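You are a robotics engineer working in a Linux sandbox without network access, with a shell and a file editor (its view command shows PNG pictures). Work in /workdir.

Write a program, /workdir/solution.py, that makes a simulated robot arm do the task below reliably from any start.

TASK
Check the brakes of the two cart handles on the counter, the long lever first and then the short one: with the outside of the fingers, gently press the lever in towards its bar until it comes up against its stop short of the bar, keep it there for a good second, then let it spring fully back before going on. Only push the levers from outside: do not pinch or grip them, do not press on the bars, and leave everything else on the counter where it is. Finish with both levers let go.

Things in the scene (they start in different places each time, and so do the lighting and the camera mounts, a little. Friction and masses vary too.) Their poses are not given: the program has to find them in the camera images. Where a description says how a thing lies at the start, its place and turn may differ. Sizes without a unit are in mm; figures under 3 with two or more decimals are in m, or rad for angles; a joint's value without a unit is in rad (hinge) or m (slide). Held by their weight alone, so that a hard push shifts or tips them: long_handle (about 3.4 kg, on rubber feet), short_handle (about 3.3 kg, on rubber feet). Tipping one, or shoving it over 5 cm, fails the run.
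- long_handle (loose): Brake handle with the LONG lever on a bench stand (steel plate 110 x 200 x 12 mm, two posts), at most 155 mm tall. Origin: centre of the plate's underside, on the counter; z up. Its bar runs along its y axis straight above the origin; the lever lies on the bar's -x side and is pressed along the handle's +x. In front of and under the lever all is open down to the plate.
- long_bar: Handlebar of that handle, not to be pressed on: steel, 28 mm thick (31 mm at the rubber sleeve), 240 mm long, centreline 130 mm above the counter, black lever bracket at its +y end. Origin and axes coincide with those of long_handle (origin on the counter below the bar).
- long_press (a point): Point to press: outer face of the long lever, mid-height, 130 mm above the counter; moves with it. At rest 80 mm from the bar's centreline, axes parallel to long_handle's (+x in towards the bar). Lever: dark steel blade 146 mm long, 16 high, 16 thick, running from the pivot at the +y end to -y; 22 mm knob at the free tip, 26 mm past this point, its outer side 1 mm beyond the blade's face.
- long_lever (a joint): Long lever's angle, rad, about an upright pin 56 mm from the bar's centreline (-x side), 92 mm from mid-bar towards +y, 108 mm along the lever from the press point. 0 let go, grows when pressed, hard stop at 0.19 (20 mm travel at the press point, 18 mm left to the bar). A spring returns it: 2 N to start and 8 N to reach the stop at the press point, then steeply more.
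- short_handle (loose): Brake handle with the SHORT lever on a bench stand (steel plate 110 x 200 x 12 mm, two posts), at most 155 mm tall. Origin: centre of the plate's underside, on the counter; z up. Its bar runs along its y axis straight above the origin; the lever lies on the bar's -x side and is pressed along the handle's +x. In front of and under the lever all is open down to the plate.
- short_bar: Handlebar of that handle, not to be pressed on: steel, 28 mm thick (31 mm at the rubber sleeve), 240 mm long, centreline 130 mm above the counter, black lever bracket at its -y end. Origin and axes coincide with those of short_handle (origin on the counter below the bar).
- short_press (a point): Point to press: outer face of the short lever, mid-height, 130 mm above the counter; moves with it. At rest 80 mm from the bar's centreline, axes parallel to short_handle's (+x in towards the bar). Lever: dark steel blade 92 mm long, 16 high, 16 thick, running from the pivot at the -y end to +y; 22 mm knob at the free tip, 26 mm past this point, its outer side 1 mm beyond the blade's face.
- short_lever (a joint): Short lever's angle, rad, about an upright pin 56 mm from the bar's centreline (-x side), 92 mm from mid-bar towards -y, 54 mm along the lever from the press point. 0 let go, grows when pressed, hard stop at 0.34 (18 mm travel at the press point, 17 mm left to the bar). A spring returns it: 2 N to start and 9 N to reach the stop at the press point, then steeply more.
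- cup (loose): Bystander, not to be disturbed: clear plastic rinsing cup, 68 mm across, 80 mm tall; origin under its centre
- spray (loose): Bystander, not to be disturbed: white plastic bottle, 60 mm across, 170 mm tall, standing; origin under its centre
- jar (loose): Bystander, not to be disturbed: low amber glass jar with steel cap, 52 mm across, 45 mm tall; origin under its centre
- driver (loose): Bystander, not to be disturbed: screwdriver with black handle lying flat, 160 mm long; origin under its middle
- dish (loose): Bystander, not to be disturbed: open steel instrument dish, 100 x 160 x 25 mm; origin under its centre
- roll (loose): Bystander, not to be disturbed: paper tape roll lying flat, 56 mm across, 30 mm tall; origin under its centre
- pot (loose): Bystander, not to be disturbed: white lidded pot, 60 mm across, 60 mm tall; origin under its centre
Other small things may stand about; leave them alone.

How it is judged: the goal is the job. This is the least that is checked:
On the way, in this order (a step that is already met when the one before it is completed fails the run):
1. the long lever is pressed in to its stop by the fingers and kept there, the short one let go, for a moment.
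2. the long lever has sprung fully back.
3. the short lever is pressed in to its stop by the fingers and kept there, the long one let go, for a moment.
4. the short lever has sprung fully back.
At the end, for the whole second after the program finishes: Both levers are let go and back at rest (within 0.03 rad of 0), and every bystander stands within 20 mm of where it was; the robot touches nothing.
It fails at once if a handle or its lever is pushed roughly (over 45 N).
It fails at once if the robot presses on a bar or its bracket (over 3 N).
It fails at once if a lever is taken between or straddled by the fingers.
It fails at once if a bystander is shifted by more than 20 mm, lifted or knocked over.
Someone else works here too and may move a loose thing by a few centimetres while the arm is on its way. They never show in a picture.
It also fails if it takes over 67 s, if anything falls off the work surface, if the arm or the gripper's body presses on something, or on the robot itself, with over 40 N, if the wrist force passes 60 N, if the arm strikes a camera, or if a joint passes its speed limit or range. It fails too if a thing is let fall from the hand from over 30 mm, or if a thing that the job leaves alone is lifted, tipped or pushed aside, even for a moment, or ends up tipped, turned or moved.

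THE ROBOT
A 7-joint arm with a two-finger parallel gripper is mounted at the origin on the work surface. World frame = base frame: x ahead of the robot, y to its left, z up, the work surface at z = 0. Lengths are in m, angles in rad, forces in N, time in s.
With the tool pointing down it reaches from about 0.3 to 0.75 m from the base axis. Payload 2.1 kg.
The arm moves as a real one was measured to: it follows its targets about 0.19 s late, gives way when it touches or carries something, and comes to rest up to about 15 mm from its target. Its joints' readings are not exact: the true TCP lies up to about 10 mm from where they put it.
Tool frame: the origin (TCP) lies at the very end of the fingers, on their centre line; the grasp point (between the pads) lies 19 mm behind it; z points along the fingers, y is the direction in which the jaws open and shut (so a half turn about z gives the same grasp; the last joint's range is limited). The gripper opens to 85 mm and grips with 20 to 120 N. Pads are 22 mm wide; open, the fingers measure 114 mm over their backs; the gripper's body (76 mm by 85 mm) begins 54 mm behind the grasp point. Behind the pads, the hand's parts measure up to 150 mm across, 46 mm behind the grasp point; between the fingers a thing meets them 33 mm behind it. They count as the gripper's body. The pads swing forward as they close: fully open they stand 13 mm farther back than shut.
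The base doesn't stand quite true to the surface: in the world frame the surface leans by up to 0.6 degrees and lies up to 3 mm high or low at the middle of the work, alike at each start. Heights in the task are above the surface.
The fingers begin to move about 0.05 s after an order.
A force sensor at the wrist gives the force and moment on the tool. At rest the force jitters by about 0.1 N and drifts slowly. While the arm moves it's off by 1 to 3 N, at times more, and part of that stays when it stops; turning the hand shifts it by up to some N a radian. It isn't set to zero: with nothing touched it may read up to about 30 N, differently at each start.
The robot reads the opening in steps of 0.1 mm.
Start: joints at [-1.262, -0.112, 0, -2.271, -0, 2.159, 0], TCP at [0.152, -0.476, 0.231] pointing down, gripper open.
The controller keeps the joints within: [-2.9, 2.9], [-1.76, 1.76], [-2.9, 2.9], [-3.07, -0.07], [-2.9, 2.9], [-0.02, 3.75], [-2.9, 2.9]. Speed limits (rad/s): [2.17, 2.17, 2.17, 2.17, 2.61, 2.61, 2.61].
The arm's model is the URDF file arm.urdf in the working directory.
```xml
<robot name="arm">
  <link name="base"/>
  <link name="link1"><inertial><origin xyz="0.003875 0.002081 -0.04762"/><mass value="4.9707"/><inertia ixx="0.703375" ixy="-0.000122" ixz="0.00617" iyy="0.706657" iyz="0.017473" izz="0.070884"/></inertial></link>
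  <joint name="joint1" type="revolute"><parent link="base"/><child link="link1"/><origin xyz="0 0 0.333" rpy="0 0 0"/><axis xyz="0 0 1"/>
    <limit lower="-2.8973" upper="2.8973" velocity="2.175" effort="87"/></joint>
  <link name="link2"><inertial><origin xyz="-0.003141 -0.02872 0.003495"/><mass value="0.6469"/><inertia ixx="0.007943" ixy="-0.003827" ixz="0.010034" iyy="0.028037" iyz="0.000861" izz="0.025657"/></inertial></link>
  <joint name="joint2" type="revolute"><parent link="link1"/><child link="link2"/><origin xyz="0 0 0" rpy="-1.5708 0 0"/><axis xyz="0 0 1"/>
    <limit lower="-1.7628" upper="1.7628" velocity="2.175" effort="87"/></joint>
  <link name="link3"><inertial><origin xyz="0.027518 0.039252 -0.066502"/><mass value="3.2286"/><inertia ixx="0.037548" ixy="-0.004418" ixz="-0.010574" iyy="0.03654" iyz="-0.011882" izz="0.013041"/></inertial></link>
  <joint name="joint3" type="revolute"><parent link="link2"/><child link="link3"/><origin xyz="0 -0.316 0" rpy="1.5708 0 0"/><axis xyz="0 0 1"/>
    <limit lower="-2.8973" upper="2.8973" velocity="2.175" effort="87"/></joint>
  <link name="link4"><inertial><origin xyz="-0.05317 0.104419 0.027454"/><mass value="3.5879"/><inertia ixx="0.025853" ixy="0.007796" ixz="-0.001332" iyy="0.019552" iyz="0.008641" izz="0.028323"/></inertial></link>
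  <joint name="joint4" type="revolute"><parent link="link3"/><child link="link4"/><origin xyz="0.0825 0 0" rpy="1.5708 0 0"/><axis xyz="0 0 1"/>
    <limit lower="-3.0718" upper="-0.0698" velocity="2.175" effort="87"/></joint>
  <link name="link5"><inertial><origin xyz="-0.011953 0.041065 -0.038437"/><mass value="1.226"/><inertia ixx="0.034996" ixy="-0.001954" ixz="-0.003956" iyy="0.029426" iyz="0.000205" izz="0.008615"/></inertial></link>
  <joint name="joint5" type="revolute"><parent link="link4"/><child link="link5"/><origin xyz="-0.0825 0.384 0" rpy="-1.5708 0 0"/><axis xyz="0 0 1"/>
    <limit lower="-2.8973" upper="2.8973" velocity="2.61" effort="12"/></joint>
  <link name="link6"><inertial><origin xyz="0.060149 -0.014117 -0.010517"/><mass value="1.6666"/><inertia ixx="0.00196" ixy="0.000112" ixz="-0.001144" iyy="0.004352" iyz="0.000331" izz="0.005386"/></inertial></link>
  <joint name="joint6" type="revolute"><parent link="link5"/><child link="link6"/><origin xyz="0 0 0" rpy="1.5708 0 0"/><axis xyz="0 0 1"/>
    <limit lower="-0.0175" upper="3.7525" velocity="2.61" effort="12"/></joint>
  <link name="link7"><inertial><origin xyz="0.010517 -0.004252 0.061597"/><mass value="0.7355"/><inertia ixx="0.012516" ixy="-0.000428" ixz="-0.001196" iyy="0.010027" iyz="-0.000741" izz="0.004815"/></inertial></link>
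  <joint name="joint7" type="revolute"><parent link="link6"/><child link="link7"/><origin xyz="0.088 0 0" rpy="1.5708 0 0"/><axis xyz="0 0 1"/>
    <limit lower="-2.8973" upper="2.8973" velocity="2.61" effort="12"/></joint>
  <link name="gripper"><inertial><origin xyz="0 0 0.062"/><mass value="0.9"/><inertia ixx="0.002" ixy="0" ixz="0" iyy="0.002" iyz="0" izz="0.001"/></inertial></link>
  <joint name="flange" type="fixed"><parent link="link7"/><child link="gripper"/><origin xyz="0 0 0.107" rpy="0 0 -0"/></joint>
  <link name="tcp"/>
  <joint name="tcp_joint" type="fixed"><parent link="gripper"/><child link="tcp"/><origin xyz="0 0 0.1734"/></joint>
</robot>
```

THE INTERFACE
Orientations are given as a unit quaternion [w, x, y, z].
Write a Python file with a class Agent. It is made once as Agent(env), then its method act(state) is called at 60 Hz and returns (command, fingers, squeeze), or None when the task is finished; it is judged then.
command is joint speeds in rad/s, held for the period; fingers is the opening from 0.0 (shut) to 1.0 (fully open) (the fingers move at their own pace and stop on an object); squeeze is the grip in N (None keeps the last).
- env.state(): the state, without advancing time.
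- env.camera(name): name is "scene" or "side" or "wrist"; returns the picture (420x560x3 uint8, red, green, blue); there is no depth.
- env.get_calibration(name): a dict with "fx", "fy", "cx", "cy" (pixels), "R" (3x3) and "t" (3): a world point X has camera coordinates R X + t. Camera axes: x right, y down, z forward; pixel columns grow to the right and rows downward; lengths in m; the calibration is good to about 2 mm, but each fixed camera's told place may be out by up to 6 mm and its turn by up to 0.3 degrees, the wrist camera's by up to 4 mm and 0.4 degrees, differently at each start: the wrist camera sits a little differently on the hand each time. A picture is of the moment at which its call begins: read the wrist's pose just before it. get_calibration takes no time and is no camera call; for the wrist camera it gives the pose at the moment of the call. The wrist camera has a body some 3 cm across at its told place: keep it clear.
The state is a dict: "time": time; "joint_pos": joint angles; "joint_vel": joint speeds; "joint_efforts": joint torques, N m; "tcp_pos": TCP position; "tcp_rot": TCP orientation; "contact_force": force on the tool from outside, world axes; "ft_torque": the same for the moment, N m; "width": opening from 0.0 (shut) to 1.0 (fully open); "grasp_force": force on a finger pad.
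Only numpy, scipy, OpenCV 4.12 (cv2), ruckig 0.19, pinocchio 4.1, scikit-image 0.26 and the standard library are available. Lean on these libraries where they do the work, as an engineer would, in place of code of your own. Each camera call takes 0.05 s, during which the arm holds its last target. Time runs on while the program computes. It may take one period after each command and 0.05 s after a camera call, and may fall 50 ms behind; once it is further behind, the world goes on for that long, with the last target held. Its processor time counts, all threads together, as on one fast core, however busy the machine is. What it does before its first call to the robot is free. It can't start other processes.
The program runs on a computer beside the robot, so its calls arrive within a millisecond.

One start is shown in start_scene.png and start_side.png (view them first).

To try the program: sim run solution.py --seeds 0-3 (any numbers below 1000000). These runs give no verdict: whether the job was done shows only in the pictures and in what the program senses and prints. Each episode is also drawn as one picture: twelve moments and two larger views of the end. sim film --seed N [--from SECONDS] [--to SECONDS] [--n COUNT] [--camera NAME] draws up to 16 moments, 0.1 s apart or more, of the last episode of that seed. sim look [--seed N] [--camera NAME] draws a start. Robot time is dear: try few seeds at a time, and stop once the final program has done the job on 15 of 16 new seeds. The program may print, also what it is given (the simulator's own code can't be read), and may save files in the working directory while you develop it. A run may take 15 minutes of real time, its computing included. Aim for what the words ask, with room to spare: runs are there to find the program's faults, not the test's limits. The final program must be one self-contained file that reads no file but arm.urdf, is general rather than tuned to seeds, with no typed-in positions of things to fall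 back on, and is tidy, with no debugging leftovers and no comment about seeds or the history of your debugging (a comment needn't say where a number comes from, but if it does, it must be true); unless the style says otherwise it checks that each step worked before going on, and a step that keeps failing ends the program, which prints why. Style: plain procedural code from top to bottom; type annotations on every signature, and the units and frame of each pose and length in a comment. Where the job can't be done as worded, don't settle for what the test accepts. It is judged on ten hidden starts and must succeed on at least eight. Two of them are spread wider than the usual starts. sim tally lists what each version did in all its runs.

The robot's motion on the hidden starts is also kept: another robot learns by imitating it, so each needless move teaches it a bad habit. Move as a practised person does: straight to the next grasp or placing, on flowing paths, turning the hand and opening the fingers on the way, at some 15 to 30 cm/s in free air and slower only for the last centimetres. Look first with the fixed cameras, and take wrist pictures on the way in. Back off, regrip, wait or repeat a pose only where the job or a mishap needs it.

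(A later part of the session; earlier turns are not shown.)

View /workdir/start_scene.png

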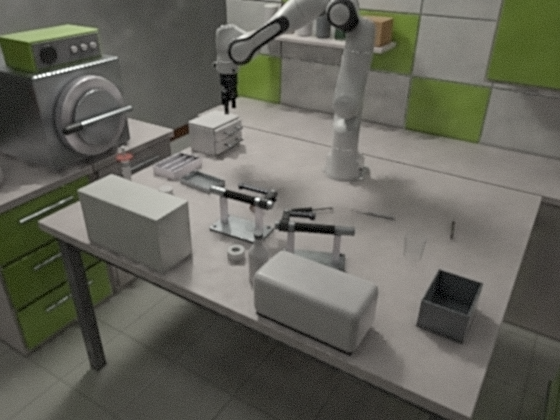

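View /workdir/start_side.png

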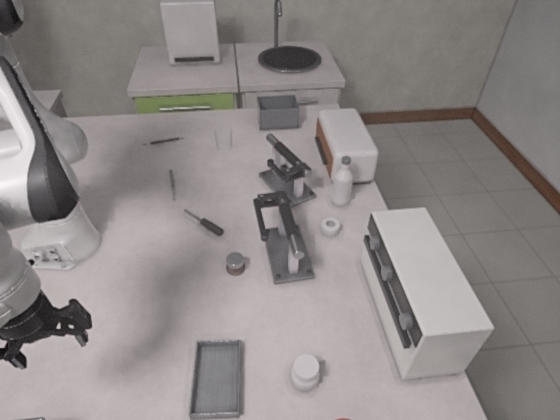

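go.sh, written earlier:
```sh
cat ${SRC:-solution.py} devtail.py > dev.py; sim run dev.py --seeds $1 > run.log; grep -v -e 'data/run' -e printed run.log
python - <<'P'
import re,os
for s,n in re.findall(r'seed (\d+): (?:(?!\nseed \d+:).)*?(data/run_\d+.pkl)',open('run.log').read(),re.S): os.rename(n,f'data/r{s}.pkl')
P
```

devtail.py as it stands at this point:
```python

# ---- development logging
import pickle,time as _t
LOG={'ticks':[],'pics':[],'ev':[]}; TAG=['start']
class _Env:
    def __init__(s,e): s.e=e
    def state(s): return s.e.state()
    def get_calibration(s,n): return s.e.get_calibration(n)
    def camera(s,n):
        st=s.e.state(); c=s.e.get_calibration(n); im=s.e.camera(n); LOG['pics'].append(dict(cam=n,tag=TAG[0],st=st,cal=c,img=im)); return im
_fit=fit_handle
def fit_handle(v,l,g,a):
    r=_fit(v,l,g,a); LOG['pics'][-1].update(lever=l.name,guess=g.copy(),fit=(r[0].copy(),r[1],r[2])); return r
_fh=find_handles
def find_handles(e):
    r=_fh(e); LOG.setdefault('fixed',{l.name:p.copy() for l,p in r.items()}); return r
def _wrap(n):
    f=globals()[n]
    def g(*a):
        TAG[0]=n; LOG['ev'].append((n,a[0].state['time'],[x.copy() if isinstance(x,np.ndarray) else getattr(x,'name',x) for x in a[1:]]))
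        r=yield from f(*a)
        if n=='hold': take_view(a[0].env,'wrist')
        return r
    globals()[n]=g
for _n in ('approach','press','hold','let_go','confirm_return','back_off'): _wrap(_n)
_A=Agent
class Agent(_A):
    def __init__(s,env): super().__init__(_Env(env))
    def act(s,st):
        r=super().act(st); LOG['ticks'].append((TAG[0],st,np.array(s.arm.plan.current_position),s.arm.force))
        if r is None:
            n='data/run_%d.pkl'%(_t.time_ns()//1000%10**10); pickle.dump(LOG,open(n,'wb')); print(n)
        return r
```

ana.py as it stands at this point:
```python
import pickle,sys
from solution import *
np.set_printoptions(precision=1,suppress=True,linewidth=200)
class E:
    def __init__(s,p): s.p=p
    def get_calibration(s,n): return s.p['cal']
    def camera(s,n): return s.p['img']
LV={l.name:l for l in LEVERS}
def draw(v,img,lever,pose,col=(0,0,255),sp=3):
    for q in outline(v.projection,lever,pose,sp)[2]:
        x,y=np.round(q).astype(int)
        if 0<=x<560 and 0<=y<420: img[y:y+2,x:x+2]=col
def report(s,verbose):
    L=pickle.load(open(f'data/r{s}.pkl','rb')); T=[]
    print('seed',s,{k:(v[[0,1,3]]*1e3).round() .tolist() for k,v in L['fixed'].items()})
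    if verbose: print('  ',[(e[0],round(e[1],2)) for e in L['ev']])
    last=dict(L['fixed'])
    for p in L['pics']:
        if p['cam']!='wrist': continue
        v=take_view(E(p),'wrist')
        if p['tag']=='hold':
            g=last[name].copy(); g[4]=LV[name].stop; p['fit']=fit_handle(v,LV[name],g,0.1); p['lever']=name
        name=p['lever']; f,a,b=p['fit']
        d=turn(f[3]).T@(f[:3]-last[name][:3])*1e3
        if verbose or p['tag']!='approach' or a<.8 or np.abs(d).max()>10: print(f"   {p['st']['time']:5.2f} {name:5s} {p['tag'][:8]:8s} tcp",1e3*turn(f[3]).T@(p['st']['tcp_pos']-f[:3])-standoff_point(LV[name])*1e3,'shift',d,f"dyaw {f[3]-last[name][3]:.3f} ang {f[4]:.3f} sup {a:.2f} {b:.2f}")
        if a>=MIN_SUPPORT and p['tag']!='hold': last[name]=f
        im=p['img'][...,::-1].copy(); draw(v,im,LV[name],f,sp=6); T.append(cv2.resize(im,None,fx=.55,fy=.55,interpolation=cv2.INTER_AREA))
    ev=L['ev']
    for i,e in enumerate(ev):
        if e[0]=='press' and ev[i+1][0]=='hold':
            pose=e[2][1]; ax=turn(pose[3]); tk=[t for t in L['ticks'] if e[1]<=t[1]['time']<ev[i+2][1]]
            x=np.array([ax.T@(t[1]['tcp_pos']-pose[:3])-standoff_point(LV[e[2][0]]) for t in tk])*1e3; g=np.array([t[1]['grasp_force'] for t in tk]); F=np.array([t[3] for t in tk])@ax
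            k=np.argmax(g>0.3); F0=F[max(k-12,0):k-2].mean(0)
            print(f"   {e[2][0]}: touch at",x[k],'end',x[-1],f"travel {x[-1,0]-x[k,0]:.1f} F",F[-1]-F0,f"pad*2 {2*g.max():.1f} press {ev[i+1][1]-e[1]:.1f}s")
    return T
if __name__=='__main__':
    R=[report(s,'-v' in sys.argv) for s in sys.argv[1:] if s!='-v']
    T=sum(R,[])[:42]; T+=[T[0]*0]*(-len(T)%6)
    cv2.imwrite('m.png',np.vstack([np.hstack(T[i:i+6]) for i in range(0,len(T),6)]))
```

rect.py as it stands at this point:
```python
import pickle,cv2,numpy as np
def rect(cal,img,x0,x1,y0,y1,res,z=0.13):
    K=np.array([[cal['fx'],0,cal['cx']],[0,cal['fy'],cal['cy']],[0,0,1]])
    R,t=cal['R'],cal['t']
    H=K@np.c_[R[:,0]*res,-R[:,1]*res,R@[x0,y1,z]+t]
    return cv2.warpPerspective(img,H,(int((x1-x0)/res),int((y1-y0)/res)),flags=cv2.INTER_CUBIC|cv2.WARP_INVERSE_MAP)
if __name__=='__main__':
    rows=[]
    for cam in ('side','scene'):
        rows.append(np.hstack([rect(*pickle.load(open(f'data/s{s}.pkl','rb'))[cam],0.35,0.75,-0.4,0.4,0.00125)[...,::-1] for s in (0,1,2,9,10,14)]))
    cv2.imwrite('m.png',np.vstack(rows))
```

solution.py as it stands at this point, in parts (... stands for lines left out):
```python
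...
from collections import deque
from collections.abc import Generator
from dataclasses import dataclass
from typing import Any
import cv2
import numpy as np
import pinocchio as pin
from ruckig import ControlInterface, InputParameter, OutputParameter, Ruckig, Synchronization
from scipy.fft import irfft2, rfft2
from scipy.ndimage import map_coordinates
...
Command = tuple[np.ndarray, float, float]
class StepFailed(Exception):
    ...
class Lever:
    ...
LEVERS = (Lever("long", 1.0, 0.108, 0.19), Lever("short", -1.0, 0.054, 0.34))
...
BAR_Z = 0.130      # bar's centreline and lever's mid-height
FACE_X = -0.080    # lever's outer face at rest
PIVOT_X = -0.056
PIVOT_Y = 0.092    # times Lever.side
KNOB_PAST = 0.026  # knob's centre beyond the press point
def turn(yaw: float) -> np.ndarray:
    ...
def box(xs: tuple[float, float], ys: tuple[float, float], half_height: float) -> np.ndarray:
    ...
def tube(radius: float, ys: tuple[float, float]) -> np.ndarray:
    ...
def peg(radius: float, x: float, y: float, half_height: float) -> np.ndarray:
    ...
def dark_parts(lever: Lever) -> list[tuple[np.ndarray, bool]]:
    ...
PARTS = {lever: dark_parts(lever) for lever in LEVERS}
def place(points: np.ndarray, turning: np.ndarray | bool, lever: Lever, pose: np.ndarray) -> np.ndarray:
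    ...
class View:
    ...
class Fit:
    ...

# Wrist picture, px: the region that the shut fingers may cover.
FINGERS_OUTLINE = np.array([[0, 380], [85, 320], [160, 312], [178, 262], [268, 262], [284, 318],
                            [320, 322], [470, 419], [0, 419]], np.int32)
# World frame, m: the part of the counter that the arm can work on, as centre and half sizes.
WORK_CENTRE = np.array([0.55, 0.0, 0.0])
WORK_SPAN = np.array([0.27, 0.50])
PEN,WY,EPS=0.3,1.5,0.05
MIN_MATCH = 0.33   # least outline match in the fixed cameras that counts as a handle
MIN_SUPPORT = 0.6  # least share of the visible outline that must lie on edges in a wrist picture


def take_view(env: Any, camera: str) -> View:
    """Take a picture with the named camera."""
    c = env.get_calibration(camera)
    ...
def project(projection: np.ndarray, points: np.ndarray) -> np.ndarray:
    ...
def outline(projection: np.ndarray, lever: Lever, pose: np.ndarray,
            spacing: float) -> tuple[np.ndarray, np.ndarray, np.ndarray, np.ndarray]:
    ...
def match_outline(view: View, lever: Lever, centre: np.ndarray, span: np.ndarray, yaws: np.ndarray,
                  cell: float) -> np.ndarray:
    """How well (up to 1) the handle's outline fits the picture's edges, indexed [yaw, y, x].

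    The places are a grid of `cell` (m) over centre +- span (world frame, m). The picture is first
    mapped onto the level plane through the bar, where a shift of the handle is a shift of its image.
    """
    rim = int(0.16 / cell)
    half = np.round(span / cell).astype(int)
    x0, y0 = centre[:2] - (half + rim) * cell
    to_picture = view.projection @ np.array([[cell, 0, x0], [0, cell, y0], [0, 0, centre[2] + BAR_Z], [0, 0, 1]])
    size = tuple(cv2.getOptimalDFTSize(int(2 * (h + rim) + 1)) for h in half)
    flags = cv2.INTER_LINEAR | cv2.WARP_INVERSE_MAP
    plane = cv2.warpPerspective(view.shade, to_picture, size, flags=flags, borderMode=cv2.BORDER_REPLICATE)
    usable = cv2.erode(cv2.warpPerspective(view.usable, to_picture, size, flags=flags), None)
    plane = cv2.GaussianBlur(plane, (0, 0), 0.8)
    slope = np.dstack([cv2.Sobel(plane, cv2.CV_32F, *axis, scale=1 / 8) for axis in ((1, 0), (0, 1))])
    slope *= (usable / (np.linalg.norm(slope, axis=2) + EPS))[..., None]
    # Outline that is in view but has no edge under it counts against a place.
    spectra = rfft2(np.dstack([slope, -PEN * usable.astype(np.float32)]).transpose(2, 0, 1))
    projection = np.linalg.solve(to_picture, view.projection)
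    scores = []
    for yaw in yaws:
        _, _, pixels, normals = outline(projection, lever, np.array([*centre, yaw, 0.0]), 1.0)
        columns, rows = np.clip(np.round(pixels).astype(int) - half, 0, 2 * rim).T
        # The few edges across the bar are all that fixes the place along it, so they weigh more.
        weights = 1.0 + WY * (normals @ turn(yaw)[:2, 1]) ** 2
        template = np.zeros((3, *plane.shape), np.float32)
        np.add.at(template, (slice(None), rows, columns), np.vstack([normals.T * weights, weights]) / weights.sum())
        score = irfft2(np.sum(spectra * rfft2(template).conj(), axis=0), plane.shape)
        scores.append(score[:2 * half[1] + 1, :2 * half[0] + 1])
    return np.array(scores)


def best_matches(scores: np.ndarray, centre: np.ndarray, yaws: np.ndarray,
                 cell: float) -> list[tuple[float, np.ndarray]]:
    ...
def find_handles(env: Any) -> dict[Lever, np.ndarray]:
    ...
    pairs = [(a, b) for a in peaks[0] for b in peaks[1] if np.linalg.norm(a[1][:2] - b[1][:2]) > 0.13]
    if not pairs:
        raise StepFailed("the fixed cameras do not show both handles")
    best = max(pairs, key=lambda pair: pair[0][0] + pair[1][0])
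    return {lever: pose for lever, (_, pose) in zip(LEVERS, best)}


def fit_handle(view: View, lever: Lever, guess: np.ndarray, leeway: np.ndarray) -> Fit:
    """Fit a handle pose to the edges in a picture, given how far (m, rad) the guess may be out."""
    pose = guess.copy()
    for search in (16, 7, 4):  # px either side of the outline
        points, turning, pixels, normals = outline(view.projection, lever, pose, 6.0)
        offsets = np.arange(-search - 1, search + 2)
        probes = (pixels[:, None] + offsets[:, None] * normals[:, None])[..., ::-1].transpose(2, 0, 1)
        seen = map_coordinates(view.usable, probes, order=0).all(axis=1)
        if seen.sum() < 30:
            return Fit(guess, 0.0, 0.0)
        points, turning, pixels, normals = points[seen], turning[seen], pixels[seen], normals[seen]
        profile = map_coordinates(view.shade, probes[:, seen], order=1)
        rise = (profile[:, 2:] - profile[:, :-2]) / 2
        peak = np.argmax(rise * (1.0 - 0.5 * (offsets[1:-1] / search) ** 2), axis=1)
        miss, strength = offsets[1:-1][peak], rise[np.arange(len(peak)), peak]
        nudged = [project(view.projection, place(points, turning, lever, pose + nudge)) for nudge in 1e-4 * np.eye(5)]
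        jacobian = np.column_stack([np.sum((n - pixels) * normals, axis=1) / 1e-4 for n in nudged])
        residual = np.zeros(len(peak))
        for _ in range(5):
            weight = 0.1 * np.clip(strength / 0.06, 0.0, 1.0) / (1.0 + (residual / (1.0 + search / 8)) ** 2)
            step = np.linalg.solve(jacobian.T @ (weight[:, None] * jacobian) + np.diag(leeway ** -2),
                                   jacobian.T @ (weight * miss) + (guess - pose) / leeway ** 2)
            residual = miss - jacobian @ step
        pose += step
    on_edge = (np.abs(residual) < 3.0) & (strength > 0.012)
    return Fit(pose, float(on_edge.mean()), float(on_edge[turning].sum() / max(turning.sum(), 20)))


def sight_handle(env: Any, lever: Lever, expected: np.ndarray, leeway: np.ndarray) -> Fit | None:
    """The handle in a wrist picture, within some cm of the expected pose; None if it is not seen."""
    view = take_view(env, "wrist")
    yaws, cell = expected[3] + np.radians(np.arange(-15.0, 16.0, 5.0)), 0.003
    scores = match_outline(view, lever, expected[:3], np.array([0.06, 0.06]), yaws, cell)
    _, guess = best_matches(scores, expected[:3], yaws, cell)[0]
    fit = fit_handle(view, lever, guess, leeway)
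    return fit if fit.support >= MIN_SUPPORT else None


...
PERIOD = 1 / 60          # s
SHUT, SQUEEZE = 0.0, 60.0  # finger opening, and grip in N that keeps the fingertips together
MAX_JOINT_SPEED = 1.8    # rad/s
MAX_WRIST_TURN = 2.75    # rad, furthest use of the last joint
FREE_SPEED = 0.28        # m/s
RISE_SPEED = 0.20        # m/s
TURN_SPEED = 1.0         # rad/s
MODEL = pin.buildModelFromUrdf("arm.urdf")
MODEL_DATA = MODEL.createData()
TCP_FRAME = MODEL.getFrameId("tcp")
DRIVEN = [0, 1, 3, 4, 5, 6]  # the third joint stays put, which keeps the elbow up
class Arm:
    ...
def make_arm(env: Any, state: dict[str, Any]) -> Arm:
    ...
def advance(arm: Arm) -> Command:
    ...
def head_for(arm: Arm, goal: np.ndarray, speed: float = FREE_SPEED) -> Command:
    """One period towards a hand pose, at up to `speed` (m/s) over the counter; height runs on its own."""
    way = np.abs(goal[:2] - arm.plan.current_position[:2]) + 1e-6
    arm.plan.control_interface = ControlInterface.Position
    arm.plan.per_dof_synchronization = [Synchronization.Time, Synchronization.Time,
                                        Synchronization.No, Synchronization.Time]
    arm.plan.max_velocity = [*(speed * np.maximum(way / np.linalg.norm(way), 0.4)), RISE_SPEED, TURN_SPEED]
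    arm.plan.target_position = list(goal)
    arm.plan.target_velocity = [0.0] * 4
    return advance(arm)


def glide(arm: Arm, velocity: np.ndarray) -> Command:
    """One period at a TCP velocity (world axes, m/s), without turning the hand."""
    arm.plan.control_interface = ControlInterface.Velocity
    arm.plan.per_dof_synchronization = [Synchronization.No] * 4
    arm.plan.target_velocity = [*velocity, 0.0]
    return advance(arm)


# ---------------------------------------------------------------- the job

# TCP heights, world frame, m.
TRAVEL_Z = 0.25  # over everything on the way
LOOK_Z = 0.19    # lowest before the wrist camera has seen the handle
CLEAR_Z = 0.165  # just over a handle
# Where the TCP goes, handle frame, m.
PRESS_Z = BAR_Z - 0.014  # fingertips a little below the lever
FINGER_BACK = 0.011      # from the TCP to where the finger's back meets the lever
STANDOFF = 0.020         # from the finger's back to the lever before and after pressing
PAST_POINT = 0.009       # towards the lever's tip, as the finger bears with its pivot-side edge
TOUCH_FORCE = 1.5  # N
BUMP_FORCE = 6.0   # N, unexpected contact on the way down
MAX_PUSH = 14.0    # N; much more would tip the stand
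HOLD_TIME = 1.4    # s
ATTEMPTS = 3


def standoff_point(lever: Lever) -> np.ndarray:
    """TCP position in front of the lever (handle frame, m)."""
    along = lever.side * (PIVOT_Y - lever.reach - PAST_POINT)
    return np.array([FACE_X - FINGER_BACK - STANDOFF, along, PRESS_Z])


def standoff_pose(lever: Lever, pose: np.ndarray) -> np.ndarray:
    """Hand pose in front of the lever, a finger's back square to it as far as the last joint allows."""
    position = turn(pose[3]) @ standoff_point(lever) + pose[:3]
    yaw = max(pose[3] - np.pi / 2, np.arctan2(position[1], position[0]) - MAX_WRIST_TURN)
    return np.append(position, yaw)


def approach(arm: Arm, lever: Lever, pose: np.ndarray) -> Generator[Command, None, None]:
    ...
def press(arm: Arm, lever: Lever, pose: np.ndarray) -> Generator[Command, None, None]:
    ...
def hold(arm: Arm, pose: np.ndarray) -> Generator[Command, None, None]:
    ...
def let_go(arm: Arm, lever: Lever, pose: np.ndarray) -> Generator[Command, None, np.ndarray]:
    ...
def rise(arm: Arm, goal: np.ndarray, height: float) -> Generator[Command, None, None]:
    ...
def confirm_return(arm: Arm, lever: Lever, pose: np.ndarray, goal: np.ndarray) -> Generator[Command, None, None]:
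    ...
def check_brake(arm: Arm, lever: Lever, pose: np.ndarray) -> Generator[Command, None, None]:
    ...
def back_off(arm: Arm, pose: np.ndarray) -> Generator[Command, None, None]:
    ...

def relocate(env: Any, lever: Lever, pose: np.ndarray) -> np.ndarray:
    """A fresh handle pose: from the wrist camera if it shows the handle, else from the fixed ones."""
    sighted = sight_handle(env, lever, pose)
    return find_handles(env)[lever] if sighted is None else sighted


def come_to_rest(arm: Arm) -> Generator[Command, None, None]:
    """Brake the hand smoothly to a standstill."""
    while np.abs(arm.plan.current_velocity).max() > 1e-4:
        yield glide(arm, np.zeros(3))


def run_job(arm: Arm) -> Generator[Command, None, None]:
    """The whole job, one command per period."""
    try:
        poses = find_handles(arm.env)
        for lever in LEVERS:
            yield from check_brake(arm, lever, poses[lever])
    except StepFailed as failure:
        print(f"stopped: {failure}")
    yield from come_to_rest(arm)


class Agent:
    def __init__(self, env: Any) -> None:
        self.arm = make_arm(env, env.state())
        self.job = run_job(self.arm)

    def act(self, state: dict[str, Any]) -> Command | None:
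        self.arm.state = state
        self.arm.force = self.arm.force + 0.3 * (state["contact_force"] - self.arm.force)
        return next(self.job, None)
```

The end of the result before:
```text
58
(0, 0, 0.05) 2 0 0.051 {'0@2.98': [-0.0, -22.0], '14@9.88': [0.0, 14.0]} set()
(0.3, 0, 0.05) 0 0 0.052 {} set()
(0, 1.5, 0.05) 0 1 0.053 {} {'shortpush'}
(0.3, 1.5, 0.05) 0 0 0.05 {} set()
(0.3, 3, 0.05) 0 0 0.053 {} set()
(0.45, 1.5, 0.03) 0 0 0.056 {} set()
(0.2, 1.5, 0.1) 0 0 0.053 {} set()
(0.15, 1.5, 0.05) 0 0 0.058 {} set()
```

```bash
cd /workdir; python - <<'E'
s=open('solution.py').read()
def R(a,b):
    global s
    assert s.count(a)==1,a
    s=s.replace(a,b)
R("PEN,WY,EPS=0.3,1.5,0.05\nMIN_MATCH = 0.33 ","MIN_MATCH = 0.05 "); R("-PEN *","-0.3 *"); R("WY *","1.5 *"); R("+ EPS)","+ 0.05)")
R("How well (up to 1) the handle's","How well (above 0 for a fair fit) the handle's")
R('''guess: np.ndarray, leeway: np.ndarray) -> Fit:
    """Fit a handle pose to the edges in a picture, given how far (m, rad) the guess may be out."""
''','''guess: np.ndarray, angle_leeway: float) -> Fit:
    """Fit a handle pose to the edges in a picture; the lever angle may be `angle_leeway` (rad) out."""
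    leeway = np.array([0.02, 0.02, 0.0015, 0.1, angle_leeway])  # how far the guess may be out, m and rad
''')
R("expected: np.ndarray, leeway: np.ndarray) -> Fit | None:","expected: np.ndarray, angle_leeway: float = 0.002) -> Fit | None:")
R("fit_handle(view, lever, guess, leeway)","fit_handle(view, lever, guess, angle_leeway)")
a=s.index('# ---------------------------------------------------------------- the job'); b=s.index('class Agent')
s=s[:a]+'''def come_to_rest(arm: Arm) -> Generator[Command, None, None]:
    """Brake the hand smoothly to a standstill."""
    while np.abs(arm.plan.current_velocity).max() > 1e-4:
        yield glide(arm, np.zeros(3))


def rise(arm: Arm, goal: np.ndarray, height: float) -> Generator[Command, None, None]:
    """Head for a hand pose until the TCP is above `height` (world frame, m)."""
    deadline = arm.state["time"] + 3.0
    while arm.state["tcp_pos"][2] < height and arm.state["time"] < deadline:
        yield head_for(arm, goal)


# ---------------------------------------------------------------- the job

# TCP heights, world frame, m.
TRAVEL_Z = 0.25  # over everything on the way
LOOK_Z = 0.19    # lowest before the wrist camera has seen the handle
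CLEAR_Z = 0.165  # just over a handle
# Where the TCP goes, handle frame, m.
PRESS_Z = BAR_Z - 0.014  # fingertips a little below the lever
FINGER_BACK = 0.009      # from the TCP to where the finger's back meets the lever
PAST_POINT = 0.009       # towards the lever's tip, as the finger bears with its pivot-side edge
STANDOFF = 0.036         # gap to the lever on the way down: room for the handle to be moved meanwhile

PAD_TOUCH = 0.3   # N on the finger pad
BUMP_FORCE = 6.0  # N at the wrist, unexpected contact on the way down
STOP_RISE = 1.2   # N gained within STOP_GIVE of travel: far stiffer than the lever's spring
STOP_GIVE = 0.0007  # m
MAX_PUSH = 14.0   # N; much more would tip the stand
HOLD_TIME = 1.4   # s
ATTEMPTS = 3


def touch_point(lever: Lever) -> np.ndarray:
    """TCP position with the finger's back just on the lever at rest (handle frame, m)."""
    return np.array([FACE_X - FINGER_BACK, lever.side * (PIVOT_Y - lever.reach - PAST_POINT), PRESS_Z])


def touch_offset(lever: Lever, pose: np.ndarray, tcp: np.ndarray) -> np.ndarray:
    """A TCP position (world frame, m) relative to the touch point (handle axes, m); x is the depth pressed."""
    return turn(pose[3]).T @ (tcp - pose[:3]) - touch_point(lever)


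def standoff_pose(lever: Lever, pose: np.ndarray) -> np.ndarray:
    """Hand pose in front of the lever, a finger's back square to it as far as the last joint allows."""
    position = turn(pose[3]) @ (touch_point(lever) - [STANDOFF, 0.0, 0.0]) + pose[:3]
    yaw = max(pose[3] - np.pi / 2, np.arctan2(position[1], position[0]) - MAX_WRIST_TURN)
    return np.append(position, yaw)


def track_handle(arm: Arm, lever: Lever, pose: np.ndarray) -> bool:
    """Correct the handle `pose` in place from a wrist picture; False if the handle is not seen."""
    fit = sight_handle(arm.env, lever, pose)
    if fit is not None:
        pose[:4] = fit.pose[:4]
    return fit is not None


def approach(arm: Arm, lever: Lever, pose: np.ndarray) -> Generator[Command, None, None]:
    """Swing over and down to the front of the lever, tracking the handle `pose` on the way in."""
    deadline, next_look = arm.state["time"] + 8.0, 0.0
    seen, looks = False, 0
    aim = np.append(arm.plan.current_position[:2], [TRAVEL_Z, arm.plan.current_position[3]])
    free_force = arm.force
    while arm.state["time"] < deadline:
        tcp, hand = arm.state["tcp_pos"], np.array(arm.plan.current_position)
        if np.linalg.norm(touch_offset(lever, pose, tcp)[:2] + [STANDOFF, 0.0]) < 0.07 and arm.state["time"] >= next_look:
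            next_look, looks = arm.state["time"] + 0.33, looks + 1
            seen |= track_handle(arm, lever, pose)
            if not seen and looks > 4:
                raise StepFailed("the wrist camera does not show the handle")
        if tcp[2] > CLEAR_Z:
            free_force = arm.force
        elif np.linalg.norm(arm.force - free_force) > BUMP_FORCE:
            raise StepFailed("the fingers met something on the way down")

        # The hand sinks as it closes in. Below the handles' tops it moves sideways only in front of the lever.
        goal = standoff_pose(lever, pose)
        distance = np.linalg.norm(goal[:2] - hand[:2])
        in_front = distance < 0.06 and touch_offset(lever, pose, hand[:3])[0] < -0.002
        height = np.interp(distance, [0.015, 0.035, 0.09], [goal[2], CLEAR_Z + 0.01, TRAVEL_Z])
        if in_front:
            height = max(min(height, aim[2]), goal[2])
        if in_front or hand[2] > CLEAR_Z:
            aim = goal.copy()
        aim[2] = height if seen else max(height, LOOK_Z)
        if seen and in_front and hand[2] < goal[2] + 0.004 and tcp[2] < goal[2] + 0.022:
            return
        yield head_for(arm, aim)
    raise StepFailed("the hand did not get to the lever")


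def touch(arm: Arm, lever: Lever, pose: np.ndarray) -> Generator[Command, None, np.ndarray]:
    """Glide in until the finger meets the lever, still tracking the handle `pose`.

    Returns the wrist force just before the touch (N, world axes).
    """
    deadline, next_look = arm.state["time"] + 5.0, arm.state["time"] + 0.1
    free_force = arm.force
    while arm.state["grasp_force"] < PAD_TOUCH and (free_force - arm.force) @ turn(pose[3])[:, 0] < 2.5:
        if arm.state["time"] >= next_look:
            next_look = arm.state["time"] + 0.33
            track_handle(arm, lever, pose)
        offset = touch_offset(lever, pose, arm.state["tcp_pos"])
        if offset[0] > 0.014 or arm.state["time"] > deadline:
            raise StepFailed("the finger missed the lever")
        if offset[0] < -0.008:
            free_force = free_force + 0.15 * (arm.force - free_force)
        speed = np.interp(offset[0], [-0.028, -0.012], [0.08, 0.035])
        # Close to the lever and off the mark, lining up comes before going on.
        speed *= np.interp(abs(offset[1]) + 0.7 * min(offset[0], 0.0), [0.004, 0.012], [1.0, 0.0])
        yield glide(arm, turn(pose[3]) @ [speed, np.clip(-2.5 * offset[1], -0.06, 0.06), np.clip(-2.0 * offset[2], -0.01, 0.01)])

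    tcp = arm.state["tcp_pos"]
    if abs(touch_offset(lever, pose, tcp)[0]) > 0.008:
        track_handle(arm, lever, pose)
    if np.abs(touch_offset(lever, pose, tcp)).max() > 0.016:
        raise StepFailed("the finger did not meet the lever at its press point")
    return free_force


def press(arm: Arm, lever: Lever, pose: np.ndarray, free_force: np.ndarray) -> Generator[Command, None, None]:
    """Push the touched lever in until it stops: the force climbs while the finger no longer advances."""
    inward, start = turn(pose[3])[:, 0], arm.state["tcp_pos"]
    stroke = lever.reach * np.sin(lever.stop)  # m at the press point
    deadline = arm.state["time"] + 6.0
    trace: deque[tuple[float, float]] = deque(maxlen=45)  # recent (travel in m, push in N)
    while True:
        travel, push = (arm.state["tcp_pos"] - start) @ inward, (free_force - arm.force) @ inward
        trace.append((travel, push))
        if travel > 0.7 * stroke and push - min(p for t, p in trace if t > travel - STOP_GIVE) > STOP_RISE:
            return
        if push > MAX_PUSH:
            raise StepFailed(f"the push reached {push:.0f} N before the stop was felt")
        if travel > stroke + 0.012 or arm.state["time"] > deadline:
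            raise StepFailed("no stop was felt")
        yield glide(arm, inward * np.interp(push, [4.0, 7.5], [0.035, 0.013]))


def hold(arm: Arm, pose: np.ndarray) -> Generator[Command, None, None]:
    """Keep the lever against its stop, checking that neither finger nor force gives way."""
    inward = turn(pose[3])[:, 0]
    tcp, force, until = arm.state["tcp_pos"], arm.force, arm.state["time"] + HOLD_TIME
    while arm.state["time"] < until:
        if abs((arm.state["tcp_pos"] - tcp) @ inward) > 0.003 or (arm.force - force) @ inward > 2.0:
            raise StepFailed("the lever did not stay at its stop")
        yield glide(arm, np.zeros(3))


def let_go(arm: Arm, pose: np.ndarray, clear_of: np.ndarray) -> Generator[Command, None, np.ndarray]:
    """Ease back from the handle past the TCP position `clear_of` (world frame, m) and start to rise.

    Returns the hand pose it is rising to.
    """
    inward, goal = turn(pose[3])[:, 0], np.array(arm.plan.current_position)
    goal[:3] -= inward * ((goal[:3] - clear_of) @ inward + 0.024)
    deadline = arm.state["time"] + 2.0
    while (arm.state["tcp_pos"] - clear_of) @ inward > 0.0 and arm.state["time"] < deadline:
        yield head_for(arm, goal, 0.09)
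    goal[2] = TRAVEL_Z
    yield from rise(arm, goal, CLEAR_Z)
    return goal


def confirm_return(arm: Arm, lever: Lever, pose: np.ndarray, goal: np.ndarray) -> Generator[Command, None, None]:
    """Check on the way up to hand pose `goal` that the lever has sprung fully back."""
    for _ in range(6):
        fit = sight_handle(arm.env, lever, pose, angle_leeway=0.1)
        if fit is not None and fit.lever_support > 0.4 and abs(fit.pose[4]) < 0.03:
            return
        for _ in range(15):
            yield head_for(arm, goal)
    raise StepFailed(f"the {lever.name} lever was not seen to spring back")


def back_off(arm: Arm, pose: np.ndarray, clear_of: np.ndarray | None) -> Generator[Command, None, None]:
    """After a mishap, leave the lever if it was touched at `clear_of` (world frame, m) and stop well above it."""
    goal = np.array(arm.plan.current_position)
    if clear_of is not None:
        goal = yield from let_go(arm, pose, clear_of)
    goal[2] = TRAVEL_Z
    yield from rise(arm, goal, TRAVEL_Z - 0.015)
    yield from come_to_rest(arm)


def check_brake(arm: Arm, lever: Lever, pose: np.ndarray) -> Generator[Command, None, None]:
    """Press, hold and release one lever, backing off and trying again after a mishap."""
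    for attempt in range(1, ATTEMPTS + 1):
        clear_of = None  # TCP position to withdraw to, world frame, m
        try:
            yield from approach(arm, lever, pose)
            clear_of = arm.state["tcp_pos"]
            free_force = yield from touch(arm, lever, pose)
            clear_of = arm.state["tcp_pos"]
            yield from press(arm, lever, pose, free_force)
            yield from hold(arm, pose)
        except StepFailed as mishap:
            print(f"{lever.name} lever, attempt {attempt}: {mishap}")
            yield from back_off(arm, pose, clear_of)
            if not track_handle(arm, lever, pose):
                pose = find_handles(arm.env)[lever]
        else:
            goal = yield from let_go(arm, pose, clear_of)
            yield from confirm_return(arm, lever, pose, goal)
            print(f"{lever.name} lever: pressed to its stop, held, and sprung back")
            return
    raise StepFailed(f"the {lever.name} lever could not be checked in {ATTEMPTS} attempts")


def run_job(arm: Arm) -> Generator[Command, None, None]:
    """The whole job, one command per period."""
    try:
        poses = find_handles(arm.env)
        for lever in LEVERS:
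            yield from check_brake(arm, lever, poses[lever])
    except StepFailed as failure:
        print(f"stopped: {failure}")
    yield from come_to_rest(arm)


'''+s[b:]
s=s.replace("    return advance(arm)\n\n\ndef come_to_rest","    return advance(arm)\n\n\ndef come_to_rest")
open('solution.py','w').write(s)

d=open('devtail.py').read()
d=d.replace("fit=(r[0].copy(),r[1],r[2])","fit=(r.pose.copy(),r.support,r.lever_support)").replace("'approach','press'","'approach','touch','press'")
open('devtail.py','w').write(d)
d=open('ana.py').read()
d=d.replace("standoff_point","touch_point").replace("p['fit']=fit_handle(v,LV[name],g,0.1)","r=fit_handle(v,LV[name],g,0.1); p['fit']=(r.pose,r.support,r.lever_support)")
d=d.replace("if e[1]<=t[1]['time']","if e[1]-.3<=t[1]['time']").replace("p['tag']!='approach' or a<.8","p['tag'] not in('approach','touch') or a<.7")
open('ana.py','w').write(d)
E
cat > tf.py <<'E'
import pickle,solution as S,numpy as np
from multiprocessing import Pool
class E:
    def __init__(s,d): s.d=d
    def get_calibration(s,n): return s.d[n][0]
    def camera(s,n): return s.d[n][1]
def f(s):
    e=E(pickle.load(open(f'data/s{s}.pkl','rb'))); R=list(S.find_handles(e).values())
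    V=[S.take_view(e,c) for c in('scene','side')]; yaws, cell = np.radians(np.arange(-70.0, 71.0, 7.0)), 0.006; o=[]
    for i,l in enumerate(S.LEVERS):
        P=S.best_matches(np.mean([S.match_outline(v,l,S.WORK_CENTRE,S.WORK_SPAN,yaws,cell) for v in V],0),S.WORK_CENTRE,yaws,cell)
        D=lambda p,k:np.linalg.norm(p[:2]-R[k][:2])
        o.append([round(max([m for m,p in P if f(p)],default=-1),2) for f in (lambda p:D(p,i)<.001,lambda p:D(p,1-i)<.13,lambda p:D(p,i)<.13 and D(p,i)>0.001,lambda p:min(D(p,0),D(p,1))>.13)])
    return s,[p[[0,1,3]].round(3).tolist() for p in R],o
for r in Pool(4).map(f,range(24)): print(*r)
E
OMP_NUM_THREADS=1 python tf.py; bash go.sh 2,9; python ana.py 2 9 -v
```

View /workdir/m.png

```text
0 [[0.574, 0.156, -0.489], [0.562, -0.15, 0.244]] [[0.43, 0.07, 0.03, -0.03], [0.36, 0.2, 0.02, -0.02]]
1 [[0.532, -0.126, 0.367], [0.616, 0.282, -0.122]] [[0.23, 0.07, -0.06, -0.03], [0.33, 0.08, -0.01, 0.05]]
2 [[0.634, 0.156, -0.367], [0.55, -0.282, -0.489]] [[0.38, 0.18, -0.01, -0.04], [0.38, 0.16, 0.1, 0.02]]
3 [[0.544, -0.21, 0.122], [0.616, 0.126, -0.367]] [[0.31, 0.12, -0.02, -0.04], [0.39, 0.14, 0.07, 0.02]]
4 [[0.61, 0.12, -0.367], [0.616, -0.138, -0.367]] [[0.37, 0.08, 0.04, -0.03], [0.32, 0.21, 0.07, -0.02]]
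5 [[0.568, -0.276, -0.244], [0.586, 0.288, -0.367]] [[0.38, 0.15, 0.03, -0.01], [0.4, 0.18, 0.16, 0.09]]
6 [[0.496, 0.24, -0.122], [0.586, -0.126, -0.122]] [[0.37, 0.07, -0.02, 0.0], [0.36, 0.19, 0.06, -0.02]]
7 [[0.598, -0.168, -0.244], [0.646, 0.282, 0.244]] [[0.37, 0.05, -0.02, 0.03], [0.35, 0.17, 0.05, -0.01]]
8 [[0.652, 0.174, 0.244], [0.55, -0.24, -0.122]] [[0.3, 0.06, -0.06, -0.05], [0.31, 0.1, 0.0, -0.04]]
9 [[0.544, -0.15, 0.244], [0.688, 0.084, 0.489]] [[0.31, 0.05, -0.06, -0.01], [0.29, 0.1, 0.02, -0.03]]
10 [[0.64, 0.174, -0.367], [0.58, -0.186, 0.367]] [[0.4, -0.03, -0.01, -0.07], [0.16, 0.18, -0.01, -0.02]]
11 [[0.562, 0.246, -0.489], [0.526, -0.222, -0.367]] [[0.27, 0.11, -0.02, -0.04], [0.38, 0.16, 0.1, 0.02]]
12 [[0.658, -0.114, -0.367], [0.61, 0.282, -0.367]] [[0.29, 0.01, -0.03, 0.0], [0.26, 0.11, 0.06, -0.03]]
13 [[0.622, -0.162, -0.244], [0.544, 0.246, -0.489]] [[0.37, 0.14, 0.03, -0.02], [0.43, 0.12, 0.15, -0.04]]
14 [[0.508, -0.264, 0.367], [0.67, 0.24, 0.244]] [[0.27, 0.05, -0.07, -0.07], [0.25, 0.04, 0.07, -0.04]]
15 [[0.646, 0.156, -0.489], [0.646, -0.162, -0.244]] [[0.4, 0.07, 0.03, -0.01], [0.26, 0.19, 0.05, 0.09]]
16 [[0.508, -0.114, -0.122], [0.508, 0.318, 0.489]] [[0.25, 0.06, -0.04, 0.04], [0.27, 0.11, 0.03, -0.02]]
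17 [[0.52, 0.132, -0.122], [0.544, -0.18, 0.122]] [[0.43, 0.07, -0.0, -0.05], [0.39, 0.19, 0.09, -0.01]]
18 [[0.586, -0.3, -0.367], [0.652, 0.27, 0.122]] [[0.26, 0.06, -0.02, 0.05], [0.28, 0.19, -0.04, 0.02]]
19 [[0.598, -0.294, -0.367], [0.502, 0.12, 0.0]] [[0.35, 0.08, -0.03, -0.05], [0.34, 0.17, 0.07, -0.02]]
20 [[0.508, -0.24, 0.0], [0.634, 0.102, 0.489]] [[0.34, 0.04, 0.05, -0.03], [0.25, 0.18, 0.02, -0.01]]
21 [[0.514, 0.24, -0.367], [0.574, -0.072, -0.367]] [[0.4, 0.08, 0.01, -0.03], [0.36, 0.16, 0.09, 0.02]]
22 [[0.682, -0.06, 0.122], [0.52, 0.228, 0.367]] [[0.36, 0.07, -0.02, 0.01], [0.35, 0.16, -0.0, -0.02]]
23 [[0.61, 0.168, -0.367], [0.61, -0.102, -0.244]] [[0.38, 0.1, -0.01, -0.01], [0.33, 0.17, 0.06, -0.01]]
seed 2: ran (18.93 s, 0.07 s of it while the program computed)
  peaks (forces smoothed over 0.04 s; joint_speed as a share of its limit): {'wrist_N': 12.55, 'joint_speed': 0.38}; upsets: ['long_handle was moved 19 mm at 3.8 s']
    long lever: pressed to its stop, held, and sprung back
    short lever: pressed to its stop, held, and sprung back
seed 9: ran (16.15 s, 0.08 s of it while the program computed)
  peaks (forces smoothed over 0.04 s; joint_speed as a share of its limit): {'wrist_N': 11.68, 'joint_speed': 0.28}; upsets: ['long_handle was moved 22 mm at 2.5 s']
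    long lever: pressed to its stop, held, and sprung back
    short lever: pressed to its stop, held, and sprung back
seed 2 drawn, picture: /workdir/pics/film_32_2.png
seed 9 drawn, picture: /workdir/pics/film_32_9.png
2 run
seed 2 {'long': [634.0, 156.0, -367.0], 'short': [550.0, -282.0, -489.0]}
   [('approach', 0.0), ('touch', 3.82), ('press', 4.9), ('hold', 6.35), ('let_go', 7.75), ('confirm_return', 9.28), ('approach', 9.28), ('touch', 11.87), ('press', 12.72), ('hold', 14.28), ('let_go', 15.7), ('confirm_return', 17.23)]
    3.08 long  approach tcp [-73.4 -56.9 132. ] shift [ 14.  -13.4   0.4] dyaw -0.041 ang -0.000 sup 0.73 0.52
    3.42 long  approach tcp [-64.5 -11.3  90.1] shift [-2.3  0.6  2.1] dyaw -0.005 ang -0.001 sup 0.83 0.69
    3.75 long  approach tcp [-47.4  -5.8  30.4] shift [-4.1  2.5  2.9] dyaw 0.006 ang -0.002 sup 1.00 1.00
    3.92 long  touch    tcp [-60.2  -4.6   6.8] shift [17.8 -1.5 -0.5] dyaw -0.005 ang -0.000 sup 0.81 0.81
    4.25 long  touch    tcp [-48.2  -5.6  -7.1] shift [-1.2  1.   2. ] dyaw -0.000 ang -0.000 sup 0.94 0.94
    4.58 long  touch    tcp [-26.3   4.1  -0.3] shift [ 2.9 -3.5 -2.1] dyaw -0.001 ang -0.000 sup 0.69 0.53
    7.75 long  hold     tcp [14.9  2.6  2.6] shift [ 1.  -1.4 -2.2] dyaw 0.001 ang 0.180 sup 1.00 0.99
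    9.28 long  confirm_ tcp [-25.5   4.4  47.3] shift [ 1.6 -0.4 -0.7] dyaw -0.004 ang -0.008 sup 0.87 0.84
   11.05 short approach tcp [-50.7  94.1 129.6] shift [  6.4 -20.1   0.2] dyaw 0.040 ang -0.000 sup 0.90 0.87
   11.38 short approach tcp [-38.2  32.9 106.5] shift [-1.7  4.   0.1] dyaw 0.000 ang -0.000 sup 0.99 1.00
   11.72 short approach tcp [-30.1  -0.6  47.1] shift [-1.3  3.1  0.3] dyaw 0.005 ang -0.001 sup 0.98 0.98
   11.97 short touch    tcp [-33.   -3.1   7.3] shift [-0.4  1.6  0.7] dyaw 0.003 ang -0.001 sup 0.81 0.61
   12.30 short touch    tcp [-32.3  -1.9  -4.1] shift [-0.3  0.7  1. ] dyaw 0.004 ang -0.001 sup 0.78 0.58
   12.63 short touch    tcp [-11.4  -1.6   0.1] shift [ 0.1 -1.1 -0.3] dyaw -0.009 ang -0.000 sup 0.92 0.78
   15.70 short hold     tcp [11.8  3.9  1.3] shift [ 0.6 -0.5 -0.9] dyaw 0.005 ang 0.335 sup 0.97 0.83
   17.23 short confirm_ tcp [-24.6   3.   48.6] shift [ 0.9 -1.3 -0.4] dyaw 0.001 ang -0.010 sup 0.97 0.94
   long: touch at [-6.1  4.7  0. ] end [16.   1.1  0.5] travel 22.0 F [-10.3  -1.1   3.3] pad*2 10.3 press 1.4s
   short: touch at [-5.6 -1.4  0.1] end [12.6  3.   0.4] travel 18.2 F [-11.2   2.    5.5] pad*2 11.5 press 1.6s
seed 9 {'long': [544.0, -150.0, 244.0], 'short': [688.0, 84.0, 489.0]}
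   [('approach', 0.0), ('touch', 2.52), ('press', 3.07), ('hold', 4.25), ('let_go', 5.65), ('confirm_return', 7.17), ('approach', 7.17), ('touch', 9.17), ('press', 10.03), ('hold', 11.48), ('let_go', 12.88), ('confirm_return', 14.43)]
    1.70 long  approach tcp [-106.6  -15.5  129. ] shift [  8.7 -12.5   0.6] dyaw 0.039 ang -0.001 sup 0.95 0.92
    2.03 long  approach tcp [-60.3  13.4 105.2] shift [-0.3 -0.8  0.5] dyaw -0.005 ang -0.000 sup 0.96 0.98
    2.37 long  approach tcp [-49.3   6.8  45.1] shift [-0.2  2.   1.3] dyaw 0.007 ang -0.002 sup 0.97 0.97
    2.63 long  touch    tcp [-23.7   8.6   6.4] shift [-20.5  -5.2  -0.7] dyaw -0.001 ang -0.001 sup 0.76 0.64
    2.97 long  touch    tcp [-13.9   8.5  -4.3] shift [-0.2 -0.1  1.3] dyaw 0.000 ang -0.001 sup 0.96 1.00
    5.65 long  hold     tcp [13.   3.2 -0.9] shift [ 0.7 -0.5 -1.7] dyaw -0.000 ang 0.184 sup 0.96 1.00
    7.17 long  confirm_ tcp [-25.2  -1.6  48.9] shift [ 0.1 -1.2 -1.4] dyaw 0.001 ang -0.010 sup 0.99 0.99
    8.40 short approach tcp [-109.6  -22.9  130.1] shift [ 11.5 -12.9   0.9] dyaw -0.073 ang -0.000 sup 0.88 0.80
    8.73 short approach tcp [-69.2   6.2  97. ] shift [-1.7  0.9  1.4] dyaw 0.005 ang -0.000 sup 0.93 0.91
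    9.07 short approach tcp [-55.2   1.8  38.1] shift [-0.4  2.1  0.6] dyaw 0.004 ang -0.001 sup 0.95 0.91
    9.27 short touch    tcp [-50.6   0.5   7.8] shift [-0.3  1.1 -0.1] dyaw 0.007 ang -0.000 sup 0.76 0.66
    9.60 short touch    tcp [-38.7   2.4  -3.9] shift [-0.6  1.5  1. ] dyaw 0.017 ang -0.000 sup 0.77 0.68
    9.93 short touch    tcp [-13.6   0.1  -0.3] shift [ 0.6 -2.2  0.4] dyaw -0.026 ang -0.001 sup 0.94 0.90
   12.88 short hold     tcp [12.2  4.9  1.1] shift [ 0.5 -0.7 -1. ] dyaw 0.000 ang 0.334 sup 0.96 0.83
   14.43 short confirm_ tcp [-24.8  -0.4  46.6] shift [ 0.4 -1.2 -0.7] dyaw -0.003 ang -0.012 sup 0.98 0.98
   long: touch at [-7.2  6.1 -2.3] end [13.8  2.7 -2.6] travel 21.0 F [-9.5  1.3  3.8] pad*2 9.3 press 1.2s
   short: touch at [-7.2 -0.2 -0.4] end [12.7  4.2  0.1] travel 20.0 F [-10.7   2.7   3.7] pad*2 11.1 press 1.4s
```

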